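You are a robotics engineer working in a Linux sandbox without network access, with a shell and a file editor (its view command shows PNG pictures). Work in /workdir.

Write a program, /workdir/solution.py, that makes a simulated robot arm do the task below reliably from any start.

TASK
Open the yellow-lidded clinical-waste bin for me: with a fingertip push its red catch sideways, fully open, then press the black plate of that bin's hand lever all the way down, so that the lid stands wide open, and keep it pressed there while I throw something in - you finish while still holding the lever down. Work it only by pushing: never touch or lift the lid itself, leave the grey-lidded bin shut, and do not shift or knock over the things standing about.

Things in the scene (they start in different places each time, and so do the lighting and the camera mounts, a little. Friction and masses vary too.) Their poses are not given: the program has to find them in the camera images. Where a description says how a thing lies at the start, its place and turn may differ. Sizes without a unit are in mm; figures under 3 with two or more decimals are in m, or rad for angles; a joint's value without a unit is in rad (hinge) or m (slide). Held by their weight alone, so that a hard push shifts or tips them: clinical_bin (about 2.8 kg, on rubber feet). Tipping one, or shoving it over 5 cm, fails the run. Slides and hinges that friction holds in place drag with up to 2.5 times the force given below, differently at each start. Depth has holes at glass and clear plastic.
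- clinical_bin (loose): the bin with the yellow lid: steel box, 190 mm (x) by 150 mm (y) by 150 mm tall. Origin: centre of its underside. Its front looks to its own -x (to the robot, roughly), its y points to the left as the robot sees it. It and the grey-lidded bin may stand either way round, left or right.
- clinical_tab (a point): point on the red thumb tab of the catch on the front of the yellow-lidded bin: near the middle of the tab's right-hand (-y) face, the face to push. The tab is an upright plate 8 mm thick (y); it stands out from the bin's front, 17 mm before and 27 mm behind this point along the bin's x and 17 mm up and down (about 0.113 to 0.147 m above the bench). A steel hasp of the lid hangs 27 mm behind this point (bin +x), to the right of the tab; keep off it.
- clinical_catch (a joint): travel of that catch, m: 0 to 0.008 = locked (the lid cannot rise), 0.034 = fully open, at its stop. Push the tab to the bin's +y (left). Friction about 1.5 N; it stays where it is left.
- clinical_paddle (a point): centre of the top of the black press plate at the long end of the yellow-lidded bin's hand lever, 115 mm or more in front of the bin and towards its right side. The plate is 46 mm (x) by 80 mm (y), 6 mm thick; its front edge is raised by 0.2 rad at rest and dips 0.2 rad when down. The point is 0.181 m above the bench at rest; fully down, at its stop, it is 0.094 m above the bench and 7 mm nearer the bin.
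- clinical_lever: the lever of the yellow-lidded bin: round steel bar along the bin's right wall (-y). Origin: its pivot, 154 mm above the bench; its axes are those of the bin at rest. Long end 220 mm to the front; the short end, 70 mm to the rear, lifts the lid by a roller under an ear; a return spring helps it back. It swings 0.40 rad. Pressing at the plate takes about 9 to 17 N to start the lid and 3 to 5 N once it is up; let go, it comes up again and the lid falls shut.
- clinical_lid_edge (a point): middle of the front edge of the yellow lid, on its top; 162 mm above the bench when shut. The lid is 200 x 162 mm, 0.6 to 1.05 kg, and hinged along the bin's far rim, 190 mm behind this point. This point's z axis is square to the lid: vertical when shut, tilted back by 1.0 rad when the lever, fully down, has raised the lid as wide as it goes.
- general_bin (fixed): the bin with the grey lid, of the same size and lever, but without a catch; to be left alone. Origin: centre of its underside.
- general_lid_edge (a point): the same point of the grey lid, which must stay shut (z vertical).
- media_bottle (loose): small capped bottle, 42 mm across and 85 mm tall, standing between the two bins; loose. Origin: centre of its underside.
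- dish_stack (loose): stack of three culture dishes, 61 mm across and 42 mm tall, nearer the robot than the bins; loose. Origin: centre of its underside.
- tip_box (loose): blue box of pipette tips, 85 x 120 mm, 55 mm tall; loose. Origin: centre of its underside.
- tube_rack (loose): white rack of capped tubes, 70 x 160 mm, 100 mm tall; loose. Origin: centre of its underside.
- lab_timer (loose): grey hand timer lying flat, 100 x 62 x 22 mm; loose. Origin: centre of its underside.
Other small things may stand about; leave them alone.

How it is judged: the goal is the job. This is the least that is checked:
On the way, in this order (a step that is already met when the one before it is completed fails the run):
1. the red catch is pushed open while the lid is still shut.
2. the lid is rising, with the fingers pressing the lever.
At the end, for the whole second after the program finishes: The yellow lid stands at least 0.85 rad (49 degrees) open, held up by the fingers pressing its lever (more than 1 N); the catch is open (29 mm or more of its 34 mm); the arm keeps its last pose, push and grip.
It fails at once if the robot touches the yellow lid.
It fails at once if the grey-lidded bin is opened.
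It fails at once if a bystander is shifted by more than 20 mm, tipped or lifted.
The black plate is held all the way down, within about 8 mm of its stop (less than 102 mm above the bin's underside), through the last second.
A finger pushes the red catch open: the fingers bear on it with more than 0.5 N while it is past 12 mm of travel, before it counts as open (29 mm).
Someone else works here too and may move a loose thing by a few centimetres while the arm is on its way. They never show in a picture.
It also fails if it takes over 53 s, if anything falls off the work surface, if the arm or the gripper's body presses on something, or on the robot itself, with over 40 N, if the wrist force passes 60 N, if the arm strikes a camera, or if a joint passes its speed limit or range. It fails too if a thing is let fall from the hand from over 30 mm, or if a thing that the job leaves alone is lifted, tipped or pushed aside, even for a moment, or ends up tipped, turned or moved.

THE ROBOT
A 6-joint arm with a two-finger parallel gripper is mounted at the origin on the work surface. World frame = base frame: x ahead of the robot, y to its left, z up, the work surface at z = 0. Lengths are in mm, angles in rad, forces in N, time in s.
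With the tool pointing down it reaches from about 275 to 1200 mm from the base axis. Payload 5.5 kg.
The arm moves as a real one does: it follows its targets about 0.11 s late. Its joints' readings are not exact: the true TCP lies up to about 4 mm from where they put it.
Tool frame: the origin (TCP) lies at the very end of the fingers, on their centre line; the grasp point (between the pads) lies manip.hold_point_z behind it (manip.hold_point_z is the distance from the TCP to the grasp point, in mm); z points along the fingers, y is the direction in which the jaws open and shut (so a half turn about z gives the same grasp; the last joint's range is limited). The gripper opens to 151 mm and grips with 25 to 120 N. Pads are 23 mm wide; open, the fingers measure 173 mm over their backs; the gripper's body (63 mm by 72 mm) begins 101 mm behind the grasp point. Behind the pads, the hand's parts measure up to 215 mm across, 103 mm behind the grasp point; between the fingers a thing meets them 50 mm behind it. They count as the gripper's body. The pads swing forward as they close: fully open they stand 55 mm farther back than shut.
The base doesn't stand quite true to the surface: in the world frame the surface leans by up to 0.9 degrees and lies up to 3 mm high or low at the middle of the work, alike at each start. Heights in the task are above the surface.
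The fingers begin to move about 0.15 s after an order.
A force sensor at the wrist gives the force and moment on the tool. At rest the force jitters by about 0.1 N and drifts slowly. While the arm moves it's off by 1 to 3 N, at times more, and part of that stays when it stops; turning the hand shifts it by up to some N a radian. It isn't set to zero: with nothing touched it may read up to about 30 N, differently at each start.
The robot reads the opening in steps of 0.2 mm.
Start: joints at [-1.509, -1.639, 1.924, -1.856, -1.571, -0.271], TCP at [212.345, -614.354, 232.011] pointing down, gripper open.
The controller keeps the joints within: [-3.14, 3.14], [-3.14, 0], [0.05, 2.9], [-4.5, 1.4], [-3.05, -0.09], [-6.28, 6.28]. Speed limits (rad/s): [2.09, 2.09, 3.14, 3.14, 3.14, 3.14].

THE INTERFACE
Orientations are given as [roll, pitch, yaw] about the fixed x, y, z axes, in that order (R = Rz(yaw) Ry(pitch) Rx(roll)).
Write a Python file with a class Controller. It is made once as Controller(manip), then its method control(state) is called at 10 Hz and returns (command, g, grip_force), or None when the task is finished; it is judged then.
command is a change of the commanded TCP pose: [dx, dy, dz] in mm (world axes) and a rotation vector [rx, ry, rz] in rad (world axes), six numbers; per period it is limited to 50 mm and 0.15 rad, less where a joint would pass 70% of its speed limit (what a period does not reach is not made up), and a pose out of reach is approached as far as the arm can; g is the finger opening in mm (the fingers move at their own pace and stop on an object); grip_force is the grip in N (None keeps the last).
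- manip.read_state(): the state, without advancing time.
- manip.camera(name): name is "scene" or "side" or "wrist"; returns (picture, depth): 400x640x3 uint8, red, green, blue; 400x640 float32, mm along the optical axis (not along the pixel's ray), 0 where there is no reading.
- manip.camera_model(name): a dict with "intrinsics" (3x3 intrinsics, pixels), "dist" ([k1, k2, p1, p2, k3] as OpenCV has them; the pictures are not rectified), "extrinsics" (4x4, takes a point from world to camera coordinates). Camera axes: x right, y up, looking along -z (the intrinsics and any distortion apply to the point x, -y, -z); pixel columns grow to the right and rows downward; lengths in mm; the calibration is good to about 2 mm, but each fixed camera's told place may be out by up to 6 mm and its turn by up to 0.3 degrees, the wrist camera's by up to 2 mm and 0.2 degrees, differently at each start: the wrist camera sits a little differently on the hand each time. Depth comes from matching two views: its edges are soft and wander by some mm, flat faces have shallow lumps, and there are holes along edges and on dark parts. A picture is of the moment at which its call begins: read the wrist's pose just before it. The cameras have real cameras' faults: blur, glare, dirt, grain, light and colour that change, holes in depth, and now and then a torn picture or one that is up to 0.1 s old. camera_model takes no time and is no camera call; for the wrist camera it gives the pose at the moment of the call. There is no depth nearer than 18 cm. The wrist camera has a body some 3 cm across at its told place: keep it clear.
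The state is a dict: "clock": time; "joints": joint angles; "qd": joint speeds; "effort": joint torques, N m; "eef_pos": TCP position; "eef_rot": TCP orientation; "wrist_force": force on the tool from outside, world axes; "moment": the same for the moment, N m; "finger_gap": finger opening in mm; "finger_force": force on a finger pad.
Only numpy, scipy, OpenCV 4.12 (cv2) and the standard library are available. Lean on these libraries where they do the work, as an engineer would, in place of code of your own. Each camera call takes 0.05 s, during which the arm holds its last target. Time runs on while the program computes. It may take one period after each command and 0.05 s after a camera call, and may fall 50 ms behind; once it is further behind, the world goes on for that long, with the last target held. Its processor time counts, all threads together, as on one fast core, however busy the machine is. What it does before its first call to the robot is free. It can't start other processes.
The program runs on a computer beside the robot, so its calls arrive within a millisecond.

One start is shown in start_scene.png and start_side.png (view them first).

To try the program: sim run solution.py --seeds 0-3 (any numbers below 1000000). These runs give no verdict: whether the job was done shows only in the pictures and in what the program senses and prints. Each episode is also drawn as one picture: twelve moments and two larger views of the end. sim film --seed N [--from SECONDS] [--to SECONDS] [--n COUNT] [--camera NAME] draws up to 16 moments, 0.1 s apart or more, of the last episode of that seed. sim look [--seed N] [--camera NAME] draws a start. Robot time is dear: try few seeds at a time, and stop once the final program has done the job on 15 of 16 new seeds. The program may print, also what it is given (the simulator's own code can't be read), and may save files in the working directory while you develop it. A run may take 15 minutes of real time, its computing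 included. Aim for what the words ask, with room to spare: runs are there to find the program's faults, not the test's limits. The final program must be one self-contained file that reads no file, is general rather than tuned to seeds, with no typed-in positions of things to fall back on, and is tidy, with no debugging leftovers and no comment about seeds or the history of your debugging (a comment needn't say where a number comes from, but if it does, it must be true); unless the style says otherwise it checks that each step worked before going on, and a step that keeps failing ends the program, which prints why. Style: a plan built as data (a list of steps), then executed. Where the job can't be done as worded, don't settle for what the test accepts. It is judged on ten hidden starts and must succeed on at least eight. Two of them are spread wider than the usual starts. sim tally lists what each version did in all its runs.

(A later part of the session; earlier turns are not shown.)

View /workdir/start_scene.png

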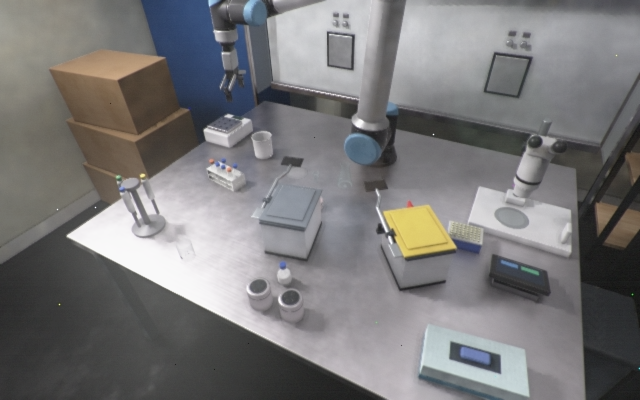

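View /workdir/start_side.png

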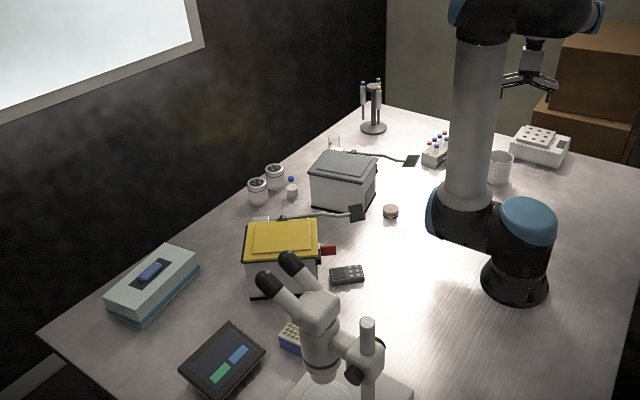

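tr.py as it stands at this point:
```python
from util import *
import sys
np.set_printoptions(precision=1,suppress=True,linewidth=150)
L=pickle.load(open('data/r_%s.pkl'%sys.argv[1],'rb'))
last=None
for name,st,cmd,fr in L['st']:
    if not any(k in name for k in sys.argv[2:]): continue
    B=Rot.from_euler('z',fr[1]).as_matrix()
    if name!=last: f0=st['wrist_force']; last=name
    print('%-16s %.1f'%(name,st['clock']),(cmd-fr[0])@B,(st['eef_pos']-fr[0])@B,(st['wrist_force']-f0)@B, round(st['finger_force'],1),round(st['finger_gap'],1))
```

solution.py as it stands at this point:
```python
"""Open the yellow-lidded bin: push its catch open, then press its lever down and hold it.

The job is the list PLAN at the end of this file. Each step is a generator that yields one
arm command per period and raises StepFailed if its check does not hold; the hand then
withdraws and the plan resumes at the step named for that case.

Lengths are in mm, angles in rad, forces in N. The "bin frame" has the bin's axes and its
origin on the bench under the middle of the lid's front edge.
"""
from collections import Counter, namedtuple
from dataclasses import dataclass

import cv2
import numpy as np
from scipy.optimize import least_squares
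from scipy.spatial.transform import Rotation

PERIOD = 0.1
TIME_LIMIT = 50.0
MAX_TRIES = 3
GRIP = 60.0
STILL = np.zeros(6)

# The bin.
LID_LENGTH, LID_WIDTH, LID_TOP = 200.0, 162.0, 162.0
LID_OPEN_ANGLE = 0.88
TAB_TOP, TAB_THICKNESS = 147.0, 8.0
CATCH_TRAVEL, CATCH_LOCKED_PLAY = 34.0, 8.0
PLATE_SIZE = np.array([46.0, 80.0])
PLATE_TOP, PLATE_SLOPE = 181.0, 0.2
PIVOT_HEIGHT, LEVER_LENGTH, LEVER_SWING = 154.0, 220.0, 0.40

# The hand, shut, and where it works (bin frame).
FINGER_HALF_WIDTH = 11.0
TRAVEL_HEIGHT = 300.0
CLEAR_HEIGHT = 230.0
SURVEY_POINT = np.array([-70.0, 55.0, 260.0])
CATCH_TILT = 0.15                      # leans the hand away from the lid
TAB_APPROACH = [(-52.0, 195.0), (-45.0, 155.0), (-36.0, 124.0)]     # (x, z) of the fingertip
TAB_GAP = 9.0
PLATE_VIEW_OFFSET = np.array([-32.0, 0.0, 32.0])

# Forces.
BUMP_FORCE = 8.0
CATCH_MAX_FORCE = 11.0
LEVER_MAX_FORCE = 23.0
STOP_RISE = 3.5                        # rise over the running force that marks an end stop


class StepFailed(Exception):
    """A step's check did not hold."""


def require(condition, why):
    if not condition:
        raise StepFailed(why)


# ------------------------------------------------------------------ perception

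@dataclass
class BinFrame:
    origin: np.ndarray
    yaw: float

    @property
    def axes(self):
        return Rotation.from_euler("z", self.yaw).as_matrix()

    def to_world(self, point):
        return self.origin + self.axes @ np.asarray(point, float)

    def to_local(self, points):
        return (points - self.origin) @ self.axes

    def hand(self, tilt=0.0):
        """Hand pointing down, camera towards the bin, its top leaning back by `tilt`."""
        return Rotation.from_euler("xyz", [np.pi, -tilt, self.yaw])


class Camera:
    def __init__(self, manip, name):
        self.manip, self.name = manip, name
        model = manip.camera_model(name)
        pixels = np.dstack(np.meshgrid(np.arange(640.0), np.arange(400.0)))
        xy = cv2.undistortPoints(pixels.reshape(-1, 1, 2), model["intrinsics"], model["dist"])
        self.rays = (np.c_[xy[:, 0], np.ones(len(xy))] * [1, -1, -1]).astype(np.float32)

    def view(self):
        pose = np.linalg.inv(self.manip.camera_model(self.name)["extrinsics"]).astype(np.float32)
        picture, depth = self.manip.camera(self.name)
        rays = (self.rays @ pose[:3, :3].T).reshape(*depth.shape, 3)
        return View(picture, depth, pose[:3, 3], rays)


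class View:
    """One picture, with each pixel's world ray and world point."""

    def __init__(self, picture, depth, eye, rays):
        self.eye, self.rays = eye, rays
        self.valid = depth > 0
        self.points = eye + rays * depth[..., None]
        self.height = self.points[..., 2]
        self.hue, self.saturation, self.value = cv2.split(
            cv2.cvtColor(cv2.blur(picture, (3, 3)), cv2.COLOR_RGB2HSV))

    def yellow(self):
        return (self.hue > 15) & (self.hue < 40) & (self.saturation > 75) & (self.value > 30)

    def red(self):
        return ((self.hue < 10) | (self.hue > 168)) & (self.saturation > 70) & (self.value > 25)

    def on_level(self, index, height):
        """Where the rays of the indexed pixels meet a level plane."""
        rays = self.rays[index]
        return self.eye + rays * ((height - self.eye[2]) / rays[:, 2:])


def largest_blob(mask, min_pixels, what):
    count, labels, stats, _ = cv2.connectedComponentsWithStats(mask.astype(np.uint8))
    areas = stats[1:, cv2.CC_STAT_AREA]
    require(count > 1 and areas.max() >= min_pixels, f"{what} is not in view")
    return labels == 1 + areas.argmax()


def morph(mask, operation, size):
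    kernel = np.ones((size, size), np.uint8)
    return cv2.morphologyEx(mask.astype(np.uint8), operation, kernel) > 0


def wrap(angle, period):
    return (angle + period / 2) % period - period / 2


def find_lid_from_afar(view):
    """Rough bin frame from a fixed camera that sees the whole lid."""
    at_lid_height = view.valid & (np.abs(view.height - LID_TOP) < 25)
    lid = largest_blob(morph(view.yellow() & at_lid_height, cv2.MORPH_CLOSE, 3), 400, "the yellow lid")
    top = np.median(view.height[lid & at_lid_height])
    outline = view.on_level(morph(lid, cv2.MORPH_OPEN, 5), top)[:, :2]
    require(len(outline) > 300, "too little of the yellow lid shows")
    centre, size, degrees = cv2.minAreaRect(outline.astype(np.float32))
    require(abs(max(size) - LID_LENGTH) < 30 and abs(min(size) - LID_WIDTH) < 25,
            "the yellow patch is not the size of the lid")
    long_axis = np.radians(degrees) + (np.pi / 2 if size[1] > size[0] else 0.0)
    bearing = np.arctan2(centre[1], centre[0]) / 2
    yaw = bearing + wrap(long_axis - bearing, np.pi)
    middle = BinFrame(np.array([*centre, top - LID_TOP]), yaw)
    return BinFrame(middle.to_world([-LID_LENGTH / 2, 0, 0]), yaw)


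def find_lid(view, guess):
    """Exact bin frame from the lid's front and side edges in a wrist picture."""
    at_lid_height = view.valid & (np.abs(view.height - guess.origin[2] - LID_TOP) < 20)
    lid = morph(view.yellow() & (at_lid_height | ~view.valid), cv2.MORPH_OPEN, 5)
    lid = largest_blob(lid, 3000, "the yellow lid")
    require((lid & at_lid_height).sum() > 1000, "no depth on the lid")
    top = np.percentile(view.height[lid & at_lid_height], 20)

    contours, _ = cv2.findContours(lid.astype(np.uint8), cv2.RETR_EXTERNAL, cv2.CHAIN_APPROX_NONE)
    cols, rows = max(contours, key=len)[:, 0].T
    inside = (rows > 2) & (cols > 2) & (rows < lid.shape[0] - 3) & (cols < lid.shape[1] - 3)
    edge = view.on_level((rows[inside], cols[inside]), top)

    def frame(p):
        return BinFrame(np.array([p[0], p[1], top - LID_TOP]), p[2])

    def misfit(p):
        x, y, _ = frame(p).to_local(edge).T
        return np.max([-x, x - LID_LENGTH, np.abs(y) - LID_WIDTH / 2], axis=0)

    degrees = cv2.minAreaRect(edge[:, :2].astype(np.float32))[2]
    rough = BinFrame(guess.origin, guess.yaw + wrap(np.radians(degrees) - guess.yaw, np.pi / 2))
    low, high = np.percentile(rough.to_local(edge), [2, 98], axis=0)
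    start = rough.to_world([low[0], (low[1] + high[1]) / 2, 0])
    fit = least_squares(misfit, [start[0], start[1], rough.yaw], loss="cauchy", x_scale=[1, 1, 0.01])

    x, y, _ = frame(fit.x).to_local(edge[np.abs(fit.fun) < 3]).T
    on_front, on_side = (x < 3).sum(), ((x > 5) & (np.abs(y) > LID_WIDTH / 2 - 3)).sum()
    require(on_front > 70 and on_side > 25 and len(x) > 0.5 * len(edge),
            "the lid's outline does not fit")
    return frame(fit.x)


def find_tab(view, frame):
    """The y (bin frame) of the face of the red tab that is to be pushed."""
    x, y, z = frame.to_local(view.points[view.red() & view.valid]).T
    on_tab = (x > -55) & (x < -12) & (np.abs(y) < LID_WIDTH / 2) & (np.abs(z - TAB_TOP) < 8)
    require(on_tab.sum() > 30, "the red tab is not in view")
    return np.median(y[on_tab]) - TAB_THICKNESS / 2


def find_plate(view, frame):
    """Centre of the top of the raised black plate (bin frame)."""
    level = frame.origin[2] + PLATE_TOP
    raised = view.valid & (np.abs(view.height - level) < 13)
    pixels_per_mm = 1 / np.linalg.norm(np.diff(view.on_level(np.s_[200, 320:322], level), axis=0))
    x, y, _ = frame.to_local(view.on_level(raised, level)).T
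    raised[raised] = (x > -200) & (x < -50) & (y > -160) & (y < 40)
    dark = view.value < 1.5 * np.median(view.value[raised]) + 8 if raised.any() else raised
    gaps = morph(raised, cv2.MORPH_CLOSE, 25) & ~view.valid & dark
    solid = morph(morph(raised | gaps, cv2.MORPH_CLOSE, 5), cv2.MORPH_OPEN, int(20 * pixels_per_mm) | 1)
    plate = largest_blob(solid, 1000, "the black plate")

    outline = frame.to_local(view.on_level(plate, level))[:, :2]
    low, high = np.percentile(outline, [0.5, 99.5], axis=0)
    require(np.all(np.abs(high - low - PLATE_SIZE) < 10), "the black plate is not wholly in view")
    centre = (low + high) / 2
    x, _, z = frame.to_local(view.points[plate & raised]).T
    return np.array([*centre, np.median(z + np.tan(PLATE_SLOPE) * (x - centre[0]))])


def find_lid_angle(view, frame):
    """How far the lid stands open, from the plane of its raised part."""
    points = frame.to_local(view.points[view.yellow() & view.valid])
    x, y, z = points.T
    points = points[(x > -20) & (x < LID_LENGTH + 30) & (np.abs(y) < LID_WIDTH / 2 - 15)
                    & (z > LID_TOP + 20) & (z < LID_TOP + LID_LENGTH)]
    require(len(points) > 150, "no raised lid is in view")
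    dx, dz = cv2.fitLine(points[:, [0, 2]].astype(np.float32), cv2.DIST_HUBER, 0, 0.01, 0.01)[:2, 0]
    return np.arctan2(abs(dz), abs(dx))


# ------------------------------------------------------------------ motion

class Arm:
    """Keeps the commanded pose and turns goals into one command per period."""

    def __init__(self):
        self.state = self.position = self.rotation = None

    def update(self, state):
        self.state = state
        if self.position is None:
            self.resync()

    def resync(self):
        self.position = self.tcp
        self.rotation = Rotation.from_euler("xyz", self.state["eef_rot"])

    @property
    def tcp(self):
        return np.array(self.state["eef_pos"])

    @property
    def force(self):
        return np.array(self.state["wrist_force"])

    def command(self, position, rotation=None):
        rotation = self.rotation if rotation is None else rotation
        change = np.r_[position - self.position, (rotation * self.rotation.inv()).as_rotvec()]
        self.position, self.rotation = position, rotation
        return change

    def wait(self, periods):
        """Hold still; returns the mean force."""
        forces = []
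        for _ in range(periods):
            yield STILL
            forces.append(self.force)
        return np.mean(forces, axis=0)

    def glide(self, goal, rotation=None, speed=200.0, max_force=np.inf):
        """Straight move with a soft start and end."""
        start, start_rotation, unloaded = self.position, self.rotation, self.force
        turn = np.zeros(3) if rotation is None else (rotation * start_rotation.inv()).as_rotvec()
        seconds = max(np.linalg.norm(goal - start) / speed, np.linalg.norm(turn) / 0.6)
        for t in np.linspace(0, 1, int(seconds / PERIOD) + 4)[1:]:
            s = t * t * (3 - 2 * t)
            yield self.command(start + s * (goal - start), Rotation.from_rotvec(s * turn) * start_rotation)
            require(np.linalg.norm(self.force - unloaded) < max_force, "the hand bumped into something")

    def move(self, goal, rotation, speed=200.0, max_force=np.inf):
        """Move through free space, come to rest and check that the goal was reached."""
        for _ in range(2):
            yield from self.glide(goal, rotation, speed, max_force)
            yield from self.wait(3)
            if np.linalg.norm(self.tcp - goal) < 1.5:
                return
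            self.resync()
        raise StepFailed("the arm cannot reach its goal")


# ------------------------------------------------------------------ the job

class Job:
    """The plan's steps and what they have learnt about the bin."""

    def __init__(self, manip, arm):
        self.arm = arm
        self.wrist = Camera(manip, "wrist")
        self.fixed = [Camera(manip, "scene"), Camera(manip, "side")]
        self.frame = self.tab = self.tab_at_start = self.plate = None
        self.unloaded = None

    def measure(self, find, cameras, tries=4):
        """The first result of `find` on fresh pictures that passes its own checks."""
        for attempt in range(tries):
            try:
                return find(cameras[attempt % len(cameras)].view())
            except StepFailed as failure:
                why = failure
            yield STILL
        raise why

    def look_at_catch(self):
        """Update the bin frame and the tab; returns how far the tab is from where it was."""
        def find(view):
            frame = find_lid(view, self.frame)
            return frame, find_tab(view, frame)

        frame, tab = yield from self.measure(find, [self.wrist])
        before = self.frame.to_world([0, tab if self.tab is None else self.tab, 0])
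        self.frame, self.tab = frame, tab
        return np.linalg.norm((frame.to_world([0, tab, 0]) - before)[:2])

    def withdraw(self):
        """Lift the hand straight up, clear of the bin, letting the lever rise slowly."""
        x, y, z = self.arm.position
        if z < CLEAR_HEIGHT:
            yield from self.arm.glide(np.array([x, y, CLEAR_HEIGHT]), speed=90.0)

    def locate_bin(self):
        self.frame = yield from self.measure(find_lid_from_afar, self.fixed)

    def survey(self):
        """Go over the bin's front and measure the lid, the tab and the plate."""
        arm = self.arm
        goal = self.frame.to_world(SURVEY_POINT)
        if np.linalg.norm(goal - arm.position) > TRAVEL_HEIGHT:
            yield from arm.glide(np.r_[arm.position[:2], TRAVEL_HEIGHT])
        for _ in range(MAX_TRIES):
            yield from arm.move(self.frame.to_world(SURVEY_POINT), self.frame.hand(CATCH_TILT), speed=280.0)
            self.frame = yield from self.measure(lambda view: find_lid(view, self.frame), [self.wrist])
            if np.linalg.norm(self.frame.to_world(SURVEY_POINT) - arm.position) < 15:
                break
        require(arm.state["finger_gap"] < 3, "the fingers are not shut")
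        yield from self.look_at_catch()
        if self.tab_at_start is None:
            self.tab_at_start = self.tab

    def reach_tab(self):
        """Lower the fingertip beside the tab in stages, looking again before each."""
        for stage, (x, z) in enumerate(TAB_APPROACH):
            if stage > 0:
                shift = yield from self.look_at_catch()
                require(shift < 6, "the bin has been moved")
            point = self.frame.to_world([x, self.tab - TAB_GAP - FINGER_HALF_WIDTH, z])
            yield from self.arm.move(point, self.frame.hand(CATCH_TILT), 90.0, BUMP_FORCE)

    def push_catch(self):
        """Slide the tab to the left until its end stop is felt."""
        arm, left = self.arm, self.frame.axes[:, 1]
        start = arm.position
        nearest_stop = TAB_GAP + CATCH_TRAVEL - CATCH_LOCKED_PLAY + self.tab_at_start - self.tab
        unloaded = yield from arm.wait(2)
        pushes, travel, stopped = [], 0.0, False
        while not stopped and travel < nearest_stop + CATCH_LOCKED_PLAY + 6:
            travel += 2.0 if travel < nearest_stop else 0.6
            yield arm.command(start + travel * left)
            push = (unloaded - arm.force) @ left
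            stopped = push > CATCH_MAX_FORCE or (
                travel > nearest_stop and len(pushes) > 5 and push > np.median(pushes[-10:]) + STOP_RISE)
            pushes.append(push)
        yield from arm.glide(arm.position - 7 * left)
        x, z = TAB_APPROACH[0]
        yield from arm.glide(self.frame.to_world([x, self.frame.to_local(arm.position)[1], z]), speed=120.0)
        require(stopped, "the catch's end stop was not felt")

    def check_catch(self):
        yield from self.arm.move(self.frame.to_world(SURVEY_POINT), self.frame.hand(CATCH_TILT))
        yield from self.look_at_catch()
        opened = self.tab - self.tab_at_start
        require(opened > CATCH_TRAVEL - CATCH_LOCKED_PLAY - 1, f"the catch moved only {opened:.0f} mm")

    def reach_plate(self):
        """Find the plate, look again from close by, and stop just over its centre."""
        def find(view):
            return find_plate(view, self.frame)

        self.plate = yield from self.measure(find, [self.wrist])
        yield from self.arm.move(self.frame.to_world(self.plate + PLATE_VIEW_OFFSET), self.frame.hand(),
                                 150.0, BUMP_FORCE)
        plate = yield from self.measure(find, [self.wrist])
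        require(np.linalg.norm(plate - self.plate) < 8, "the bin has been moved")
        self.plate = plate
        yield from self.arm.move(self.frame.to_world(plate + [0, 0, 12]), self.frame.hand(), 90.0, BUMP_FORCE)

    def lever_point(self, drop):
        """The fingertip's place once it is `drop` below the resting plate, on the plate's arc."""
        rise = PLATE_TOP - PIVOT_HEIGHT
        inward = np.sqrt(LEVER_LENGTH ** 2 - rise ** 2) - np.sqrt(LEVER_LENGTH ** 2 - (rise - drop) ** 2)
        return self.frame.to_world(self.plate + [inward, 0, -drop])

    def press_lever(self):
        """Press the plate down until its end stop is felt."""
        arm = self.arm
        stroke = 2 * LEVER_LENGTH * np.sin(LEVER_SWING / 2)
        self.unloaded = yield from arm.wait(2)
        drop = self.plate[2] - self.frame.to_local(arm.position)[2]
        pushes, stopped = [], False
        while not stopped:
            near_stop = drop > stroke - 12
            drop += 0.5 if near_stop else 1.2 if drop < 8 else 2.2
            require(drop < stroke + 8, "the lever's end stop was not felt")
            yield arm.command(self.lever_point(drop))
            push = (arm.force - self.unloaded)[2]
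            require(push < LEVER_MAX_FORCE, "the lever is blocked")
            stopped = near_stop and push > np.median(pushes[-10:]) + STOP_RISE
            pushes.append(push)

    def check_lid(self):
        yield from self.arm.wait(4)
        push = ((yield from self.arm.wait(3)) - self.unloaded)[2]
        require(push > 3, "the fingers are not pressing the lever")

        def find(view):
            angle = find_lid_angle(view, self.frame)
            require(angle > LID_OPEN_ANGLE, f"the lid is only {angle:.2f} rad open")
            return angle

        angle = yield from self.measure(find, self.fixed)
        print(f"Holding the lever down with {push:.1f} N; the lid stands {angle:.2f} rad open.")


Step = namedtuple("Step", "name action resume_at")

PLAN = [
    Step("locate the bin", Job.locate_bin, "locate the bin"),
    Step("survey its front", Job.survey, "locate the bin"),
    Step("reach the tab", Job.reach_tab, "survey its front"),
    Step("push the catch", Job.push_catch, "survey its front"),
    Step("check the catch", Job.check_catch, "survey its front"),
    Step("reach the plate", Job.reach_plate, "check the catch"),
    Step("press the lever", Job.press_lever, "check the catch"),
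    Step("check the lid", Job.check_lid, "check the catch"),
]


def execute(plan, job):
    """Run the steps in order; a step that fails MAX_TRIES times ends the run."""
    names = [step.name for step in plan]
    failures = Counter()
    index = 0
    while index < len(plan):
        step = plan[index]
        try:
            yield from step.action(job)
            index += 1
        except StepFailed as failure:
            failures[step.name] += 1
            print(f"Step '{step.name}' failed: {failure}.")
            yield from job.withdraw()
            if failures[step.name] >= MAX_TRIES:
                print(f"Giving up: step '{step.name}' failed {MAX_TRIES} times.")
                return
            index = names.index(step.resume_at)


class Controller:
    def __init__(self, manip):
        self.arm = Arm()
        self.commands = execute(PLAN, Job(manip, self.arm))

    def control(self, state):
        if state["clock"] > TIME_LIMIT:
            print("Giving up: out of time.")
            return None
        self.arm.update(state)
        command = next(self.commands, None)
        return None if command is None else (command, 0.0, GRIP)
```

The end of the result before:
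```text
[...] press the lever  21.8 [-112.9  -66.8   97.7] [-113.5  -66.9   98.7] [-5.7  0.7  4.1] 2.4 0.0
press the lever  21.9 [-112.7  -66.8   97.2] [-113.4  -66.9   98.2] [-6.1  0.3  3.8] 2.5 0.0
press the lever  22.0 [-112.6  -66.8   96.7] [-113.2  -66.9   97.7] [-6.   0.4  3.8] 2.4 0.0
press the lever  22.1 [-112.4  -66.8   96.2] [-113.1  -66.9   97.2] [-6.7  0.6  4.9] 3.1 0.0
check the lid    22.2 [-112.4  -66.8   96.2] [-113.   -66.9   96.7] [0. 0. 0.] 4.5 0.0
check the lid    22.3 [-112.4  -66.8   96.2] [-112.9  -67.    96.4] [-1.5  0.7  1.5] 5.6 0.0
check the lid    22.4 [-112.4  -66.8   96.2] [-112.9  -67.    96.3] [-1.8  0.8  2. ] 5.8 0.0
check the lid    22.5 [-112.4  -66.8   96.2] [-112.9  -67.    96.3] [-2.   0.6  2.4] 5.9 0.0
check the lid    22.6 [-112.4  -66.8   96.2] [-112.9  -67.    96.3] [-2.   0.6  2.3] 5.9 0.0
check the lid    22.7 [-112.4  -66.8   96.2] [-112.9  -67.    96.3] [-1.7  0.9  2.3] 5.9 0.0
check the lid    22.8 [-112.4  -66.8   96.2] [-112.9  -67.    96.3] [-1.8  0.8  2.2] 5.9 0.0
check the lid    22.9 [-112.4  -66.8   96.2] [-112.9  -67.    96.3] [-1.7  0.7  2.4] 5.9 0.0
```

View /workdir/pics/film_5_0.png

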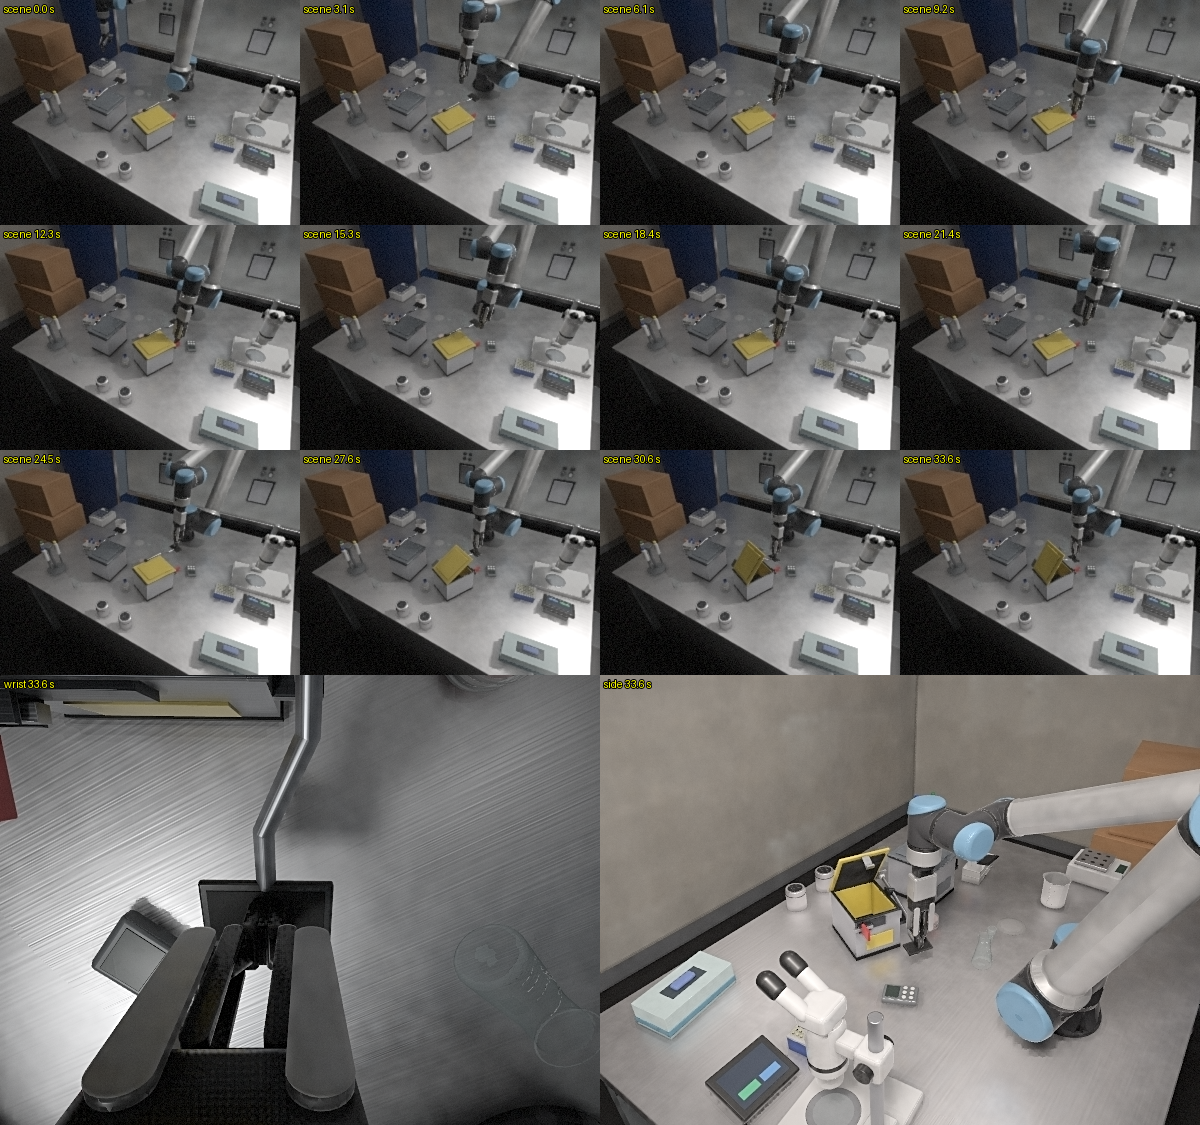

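```bash
cd /workdir; cat > off.py <<'E'
import pickle, numpy as np, cv2, sys, glob, importlib
import solution as S
np.set_printoptions(precision=1,suppress=True,linewidth=150)
class M:
    def camera_model(s,n): return s.mod
    def camera(s,n): return s.im,s.dp
_c={}
def view(rec):
    _,_,n,mod,im,dp=rec; m=M(); m.mod,m.im,m.dp=mod,im,dp
    key=(n,mod['intrinsics'].tobytes())
    if key not in _c: _c[key]=S.Camera(m,n)
    _c[key].manip=m
    return _c[key].view()
def proj(mod,P):
    pc=(np.c_[P,np.ones(len(P))]@mod['extrinsics'].T)[:,:3]*[1,-1,-1]
    return cv2.projectPoints(pc,np.zeros(3),np.zeros(3),mod['intrinsics'],mod['dist'])[0][:,0]
E
cat > b.py <<'E'
from off import *
L=pickle.load(open('data/r_486_-304.pkl','rb'))
rows=[]
for i,name,r in L['ev']:
    if name!='find_lid': continue
    rec=L['img'][i]; v=view(rec); fr=S.BinFrame(*r)
    im=np.clip(rec[4][...,::-1]*1.5,0,255).astype(np.uint8).copy()
    at=v.valid&(abs(v.height-fr.origin[2]-162)<20)
    m=v.yellow()&(at|~v.valid)
    im2=im.copy(); im2[v.yellow()]=(255,0,0); im2[m]=(0,255,0)
    pts=np.array([fr.to_world([x,y,162]) for x,y in [(x,81) for x in range(100,-1,-10)]+[(0,y) for y in range(81,-82,-18)]+[(x,-81) for x in range(0,101,10)]])
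    for p in proj(rec[3],pts): 
        for q in (im,im2): cv2.circle(q,tuple(np.round(p).astype(int)),1,(0,0,255),-1)
    rows.append(np.hstack([im[:260],im2[:260]]))
cv2.imwrite('pics/a.png',np.vstack(rows))
E
python3 b.py; python3 tr.py 553_100 press 'the lid' | awk 'NR%3==0'
```

View /workdir/pics/a.png

```text
press the lever  24.3 [-117.6  -68.7  194.7] [-119.2  -68.7  196. ] [0.1 0.  0. ] 0.0 0.0
press the lever  24.6 [-118.2  -68.7  191.1] [-117.8  -68.7  193.6] [0.2 0.3 0.3] 0.0 -0.0
press the lever  24.9 [-118.7  -68.7  187.5] [-118.4  -68.7  190. ] [ 0.2 -0.1  0. ] 0.0 0.0
press the lever  25.2 [-119.2  -68.7  183.9] [-118.8  -68.7  186.4] [ 0.3 -0.1  0. ] 0.0 0.0
press the lever  25.5 [-119.6  -68.7  180.3] [-119.2  -68.7  182.9] [-0.2 -0.1  2. ] 0.8 0.0
press the lever  25.8 [-120.   -68.7  176.7] [-119.6  -68.6  179.6] [-4.  -1.3 10. ] 4.1 0.0
press the lever  26.1 [-120.4  -68.7  171.1] [-119.8  -68.6  176.2] [-8.2 -2.7 16.4] 6.9 0.0
press the lever  26.4 [-120.7  -68.7  164.5] [-120.4  -68.6  169.8] [-9.3 -3.1 16.5] 7.3 0.0
press the lever  26.7 [-120.9  -68.7  157.9] [-120.8  -68.6  163.1] [-10.5  -2.4  16.4] 7.4 0.0
press the lever  27.0 [-120.8  -68.7  151.3] [-121.   -68.6  156.4] [-11.2  -2.7  15.8] 7.2 0.0
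press the lever  27.3 [-120.5  -68.7  144.7] [-121.   -68.6  149.6] [-10.7  -2.3  14.3] 6.7 0.0
press the lever  27.6 [-120.   -68.7  138.1] [-120.7  -68.7  142.9] [-10.1  -2.3  12.7] 5.9 0.0
press the lever  27.9 [-119.4  -68.7  131.5] [-120.2  -68.7  136.2] [-9.5 -2.5 10.9] 5.3 0.0
press the lever  28.2 [-118.5  -68.7  124.9] [-119.5  -68.7  129.6] [-8.6 -1.2  9.6] 4.8 0.0
press the lever  28.5 [-117.4  -68.7  118.3] [-118.5  -68.7  122.9] [-7.8 -1.6  7.8] 4.1 0.0
press the lever  28.8 [-116.2  -68.7  111.7] [-117.4  -68.7  116.3] [-6.6 -1.6  6.7] 3.5 0.0
press the lever  29.1 [-115.1  -68.7  106.8] [-116.1  -68.7  109.6] [-5.8 -1.5  5.9] 3.1 0.0
press the lever  29.4 [-114.7  -68.7  105.3] [-115.3  -68.7  106.3] [-5.5 -1.3  5. ] 2.7 0.0
press the lever  29.7 [-114.3  -68.7  103.8] [-115.   -68.7  104.7] [-5.4 -1.2  4.5] 2.8 0.0
press the lever  30.0 [-114.   -68.7  102.3] [-114.6  -68.7  103.2] [-5.4 -0.8  4.8] 2.7 0.0
press the lever  30.3 [-113.6  -68.7  100.8] [-114.2  -68.7  101.8] [-5.3 -1.   4.8] 2.7 0.0
press the lever  30.6 [-113.2  -68.7   99.3] [-113.8  -68.7  100.2] [-5.  -1.4  4.5] 2.5 0.0
press the lever  30.9 [-112.8  -68.7   97.8] [-113.4  -68.7   98.7] [-4.9 -1.2  4.7] 2.5 0.0
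press the lever  31.2 [-112.3  -68.7   96.3] [-113.   -68.7   97.2] [-4.8 -1.3  4.3] 2.4 0.0
press the lever  31.5 [-111.9  -68.7   94.8] [-112.5  -68.7   95.8] [-7.1 -1.5  7.3] 4.1 0.0
check the lid    31.8 [-111.9  -68.7   94.8] [-112.3  -68.7   94.9] [-1.9 -0.2  2.4] 7.1 0.0
check the lid    32.1 [-111.9  -68.7   94.8] [-112.3  -68.7   94.9] [-1.9 -0.4  2.4] 7.1 0.0
```

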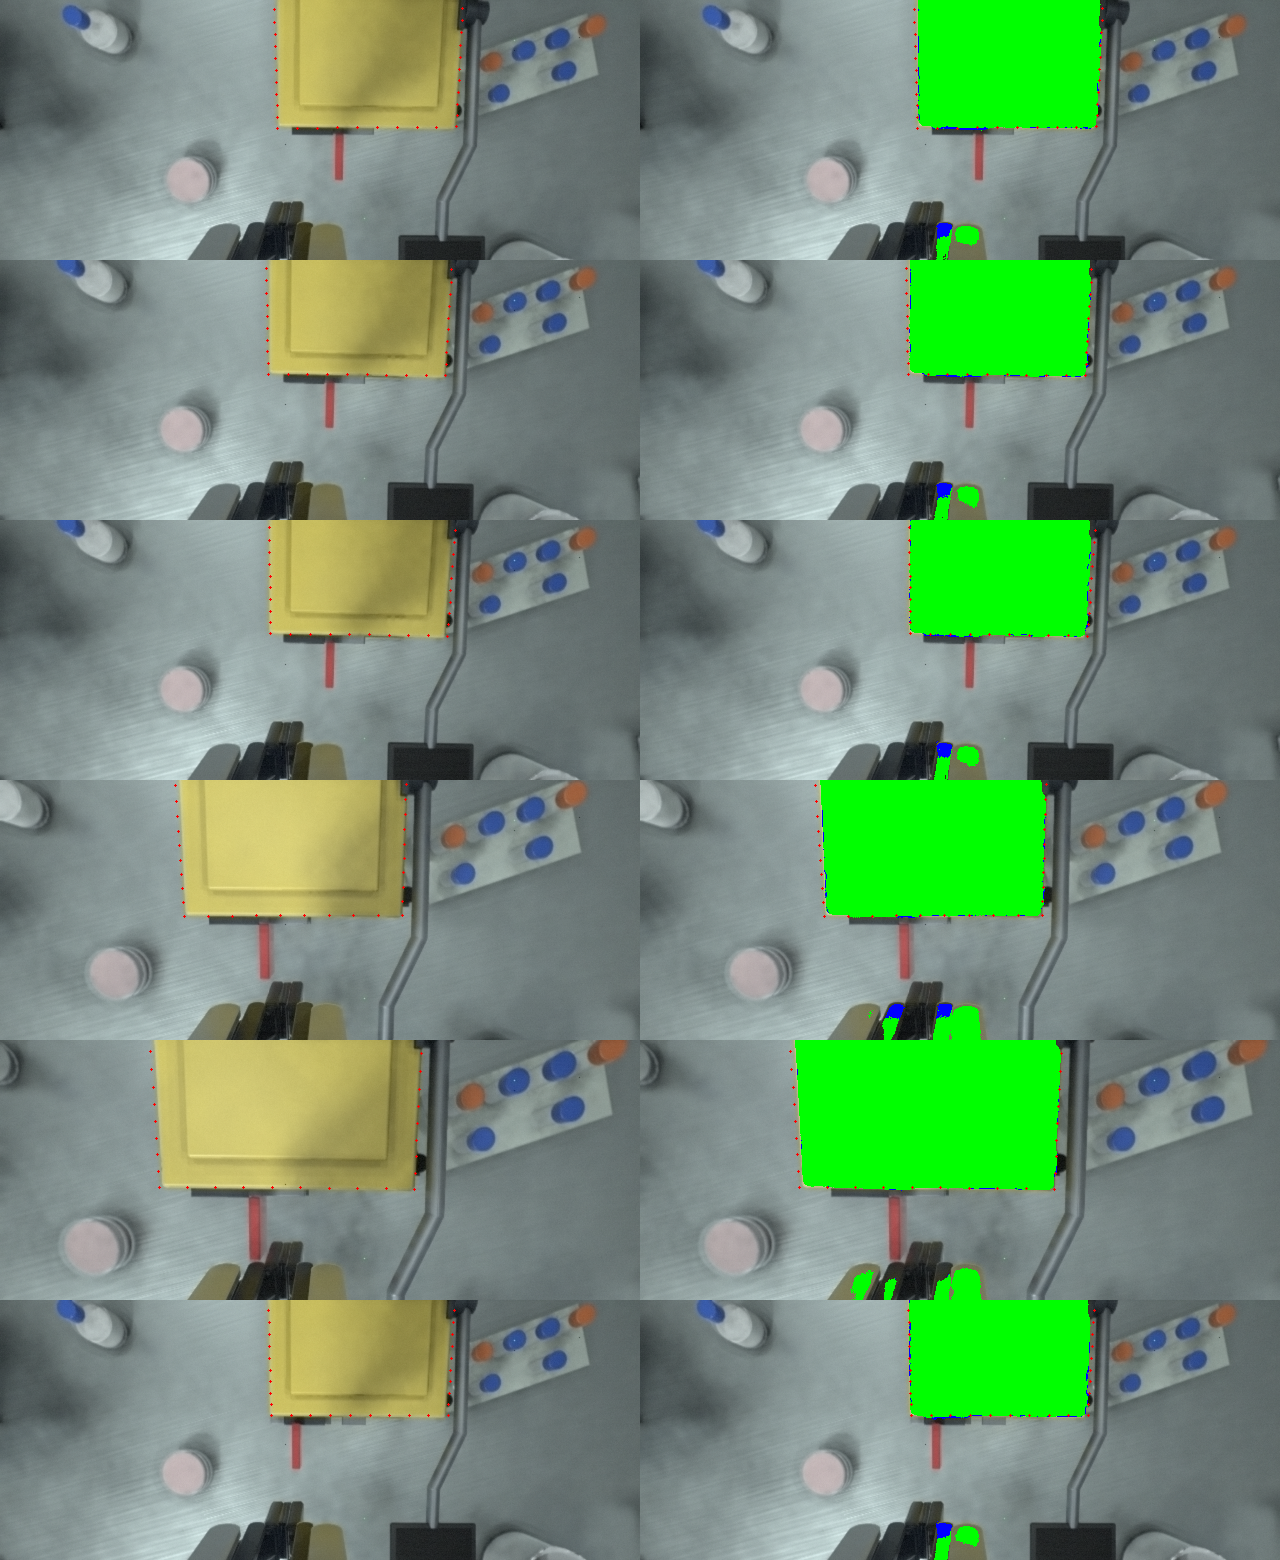

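```bash
cd /workdir; cat > ed.py <<'E'
s=open('solution.py').read()
def rep(a,b):
    global s
    assert s.count(a)==1,a
    s=s.replace(a,b)
def between(a,b,new):
    global s
    i=s.index(a); j=s.index(b,i); s=s[:i]+new+s[j:]
rep('''CATCH_TRAVEL, CATCH_LOCKED_PLAY = 34.0, 8.0
''','''TAB_OPEN = 54.0                        # y of the tab's pushed face with the catch at its stop
''')
between('# Forces.','class StepFailed','''# Forces.
BUMP_FORCE = 8.0
CATCH_MAX_FORCE, CATCH_STOP_RISE = 9.0, 1.5
LEVER_MAX_FORCE, LEVER_STOP_RISE = 23.0, 2.5
PRESS_LEAN = 0.3                       # share of the press aimed at the bin, against tipping it
GIVE_PER_NEWTON, MAX_GIVE = 0.05, 6.0  # sideways give of the hand on the plate


''')
rep('''        self.hue, self.saturation, self.value = cv2.split(
            cv2.cvtColor(cv2.blur(picture, (3, 3)), cv2.COLOR_RGB2HSV))
''','''        picture = cv2.blur(picture, (3, 3))
        bench = picture[self.valid & (np.abs(self.height) < 15)][::20]
        if len(bench) > 100:           # the bench is grey: use it to take out the light's colour
            grey = np.median(bench, axis=0) + 1
            picture = cv2.transform(picture, np.diag(grey.mean() / grey))
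        self.hue, self.saturation, self.value = cv2.split(cv2.cvtColor(picture, cv2.COLOR_RGB2HSV))
''')
rep('''    bearing = np.arctan2(centre[1], centre[0]) / 2
    yaw = bearing + wrap(long_axis - bearing, np.pi)
''','''    away = np.arctan2(centre[1], centre[0]) / 2    # the front is the end towards the robot
    yaw = away + wrap(long_axis - away, np.pi)
''')
rep("np.abs(y) - LID_WIDTH / 2], axis=0)","np.abs(y) - p[3] / 2], axis=0)")
between("    fit = least_squares(","    return frame(fit.x)",'''    fit = least_squares(misfit, [start[0], start[1], rough.yaw, LID_WIDTH],
                        loss="cauchy", x_scale=[1, 1, 0.01, 1])

    x, y, _ = frame(fit.x).to_local(edge[np.abs(fit.fun) < 3]).T
    on_front, on_left, on_right = (x < 3).sum(), (y[x > 5] > 0).sum(), (y[x > 5] < 0).sum()
    require(on_front > 70 and min(on_left, on_right) > 10 and len(x) > 0.5 * len(edge)
            and abs(fit.x[3] - LID_WIDTH) < 9, "the lid's outline does not fit")
''')
rep('''self.frame = self.tab = self.tab_at_start = self.plate = None
        self.unloaded = None''','''self.frame = self.tab = self.plate = None
        self.unloaded = self.lid_load = None''')
rep('''        if self.tab_at_start is None:
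            self.tab_at_start = self.tab
''','')
between("    def push_catch","    def reach_plate",'''    def push_catch(self):
        """Slide the tab to the left until its end stop is felt, then back off and up."""
        arm, left = self.arm, self.frame.axes[:, 1]
        unloaded = yield from arm.wait(2)
        pushes = [0.0]
        while True:
            to_go = TAB_OPEN - FINGER_HALF_WIDTH - self.frame.to_local(arm.position)[1]
            near_stop = to_go < 4
            yield arm.command(arm.position + (0.5 if near_stop else 2.0) * left)
            push = (unloaded - arm.force) @ left
            at_stop = near_stop and push > max(np.median(pushes[-10:]), 2.0) + CATCH_STOP_RISE
            if at_stop or push > CATCH_MAX_FORCE or to_go < -6:
                break
            pushes.append(push)
        yield from arm.glide(arm.position - 6 * left)
        x, z = TAB_APPROACH[0]
        yield from arm.glide(self.frame.to_world([x, self.frame.to_local(arm.position)[1], z]), speed=120.0)

    def check_catch(self):
        yield from self.arm.move(self.frame.to_world(SURVEY_POINT), self.frame.hand(CATCH_TILT))
        yield from self.look_at_catch()
        short = TAB_OPEN - self.tab
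        require(short < 3, f"the catch is {short:.0f} mm short of its stop")

''')
between("    def lever_point","        def find(view):\n            angle",'''    def press_lever(self):
        """Press the plate down along its arc, giving way sideways, until its end stop is felt."""
        arm, frame = self.arm, self.frame
        stroke = 2 * LEVER_LENGTH * np.sin(LEVER_SWING / 2)
        rise = PLATE_TOP - PIVOT_HEIGHT
        self.unloaded = yield from arm.wait(2)
        drop = self.plate[2] - frame.to_local(arm.position)[2]
        give, pushes = np.zeros(2), []
        while True:
            near_stop = drop > stroke - 9
            drop += 0.4 if near_stop else 1.2 if drop < 8 else 2.2
            require(drop < stroke + 8, "the lever's end stop was not felt")
            inward = np.sqrt(LEVER_LENGTH ** 2 - rise ** 2) - np.sqrt(LEVER_LENGTH ** 2 - (rise - drop) ** 2)
            yield arm.command(frame.to_world(self.plate + [inward + give[0], give[1], -drop]))

            along, across, push = (arm.force - self.unloaded) @ frame.axes
            require(push < LEVER_MAX_FORCE, "the lever is blocked")
            require(drop < 25 or push > 0.5 or arm.state["finger_force"] > 0.3,
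                    "the fingertip is not on the plate")
            if near_stop:
                self.lid_load = np.median(pushes[-8:])
                if push > self.lid_load + LEVER_STOP_RISE:
                    return
            pushes.append(push)
            give = np.clip(give + GIVE_PER_NEWTON * np.array([along + PRESS_LEAN * push, across]),
                           -MAX_GIVE, MAX_GIVE)

    def check_lid(self):
        """At rest, the fingertip must still bear on the stop and the lid must be seen open."""
        yield from self.arm.wait(4)
        push = ((yield from self.arm.wait(3)) - self.unloaded)[2]
        require(push > self.lid_load + 1, "the lever is not held against its stop")

''')
open('solution.py','w').write(s)
E
python3 ed.py
cat > c.py <<'E'
from off import *
for f in sys.argv[1:]:
  L=pickle.load(open(f,'rb')); print(f)
  for i,name,r in L['ev']:
    v=view(L['img'][i])
    if name=='find_lid':
        fr=S.find_lid(v,S.BinFrame(*r)); print(fr.origin,round(fr.yaw,3),round(S.find_tab(v,fr),1))
E
python3 c.py data/r_*
```

```text
data/r_486_-304.pkl
[ 473.2 -310.6    0.8] -0.26 22.0
[ 473.1 -310.4    0.7] -0.259 21.2
[ 473.  -310.2    0.7] -0.26 21.3
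[ 473.3 -311.     0.9] -0.257 21.1
[ 473.6 -310.3    1. ] -0.268 20.0
[ 473.3 -309.6    0.7] -0.269 53.9
data/r_553_100.pkl
[552.2  97.4   2.6] -0.412 28.5
[552.1  97.6   2.6] -0.413 27.6
[551.9  96.8   2.6] -0.413 26.9
[552.2  97.1   2.6] -0.418 26.7
[553.7 106.    2.7] -0.45 54.2
[553.7 106.2   2.7] -0.449 54.1
[553.9 106.1   2.7] -0.454 53.5
[554.3 106.4   2.7] -0.459 52.7
[553.7 106.4   2.7] -0.448 54.7
```

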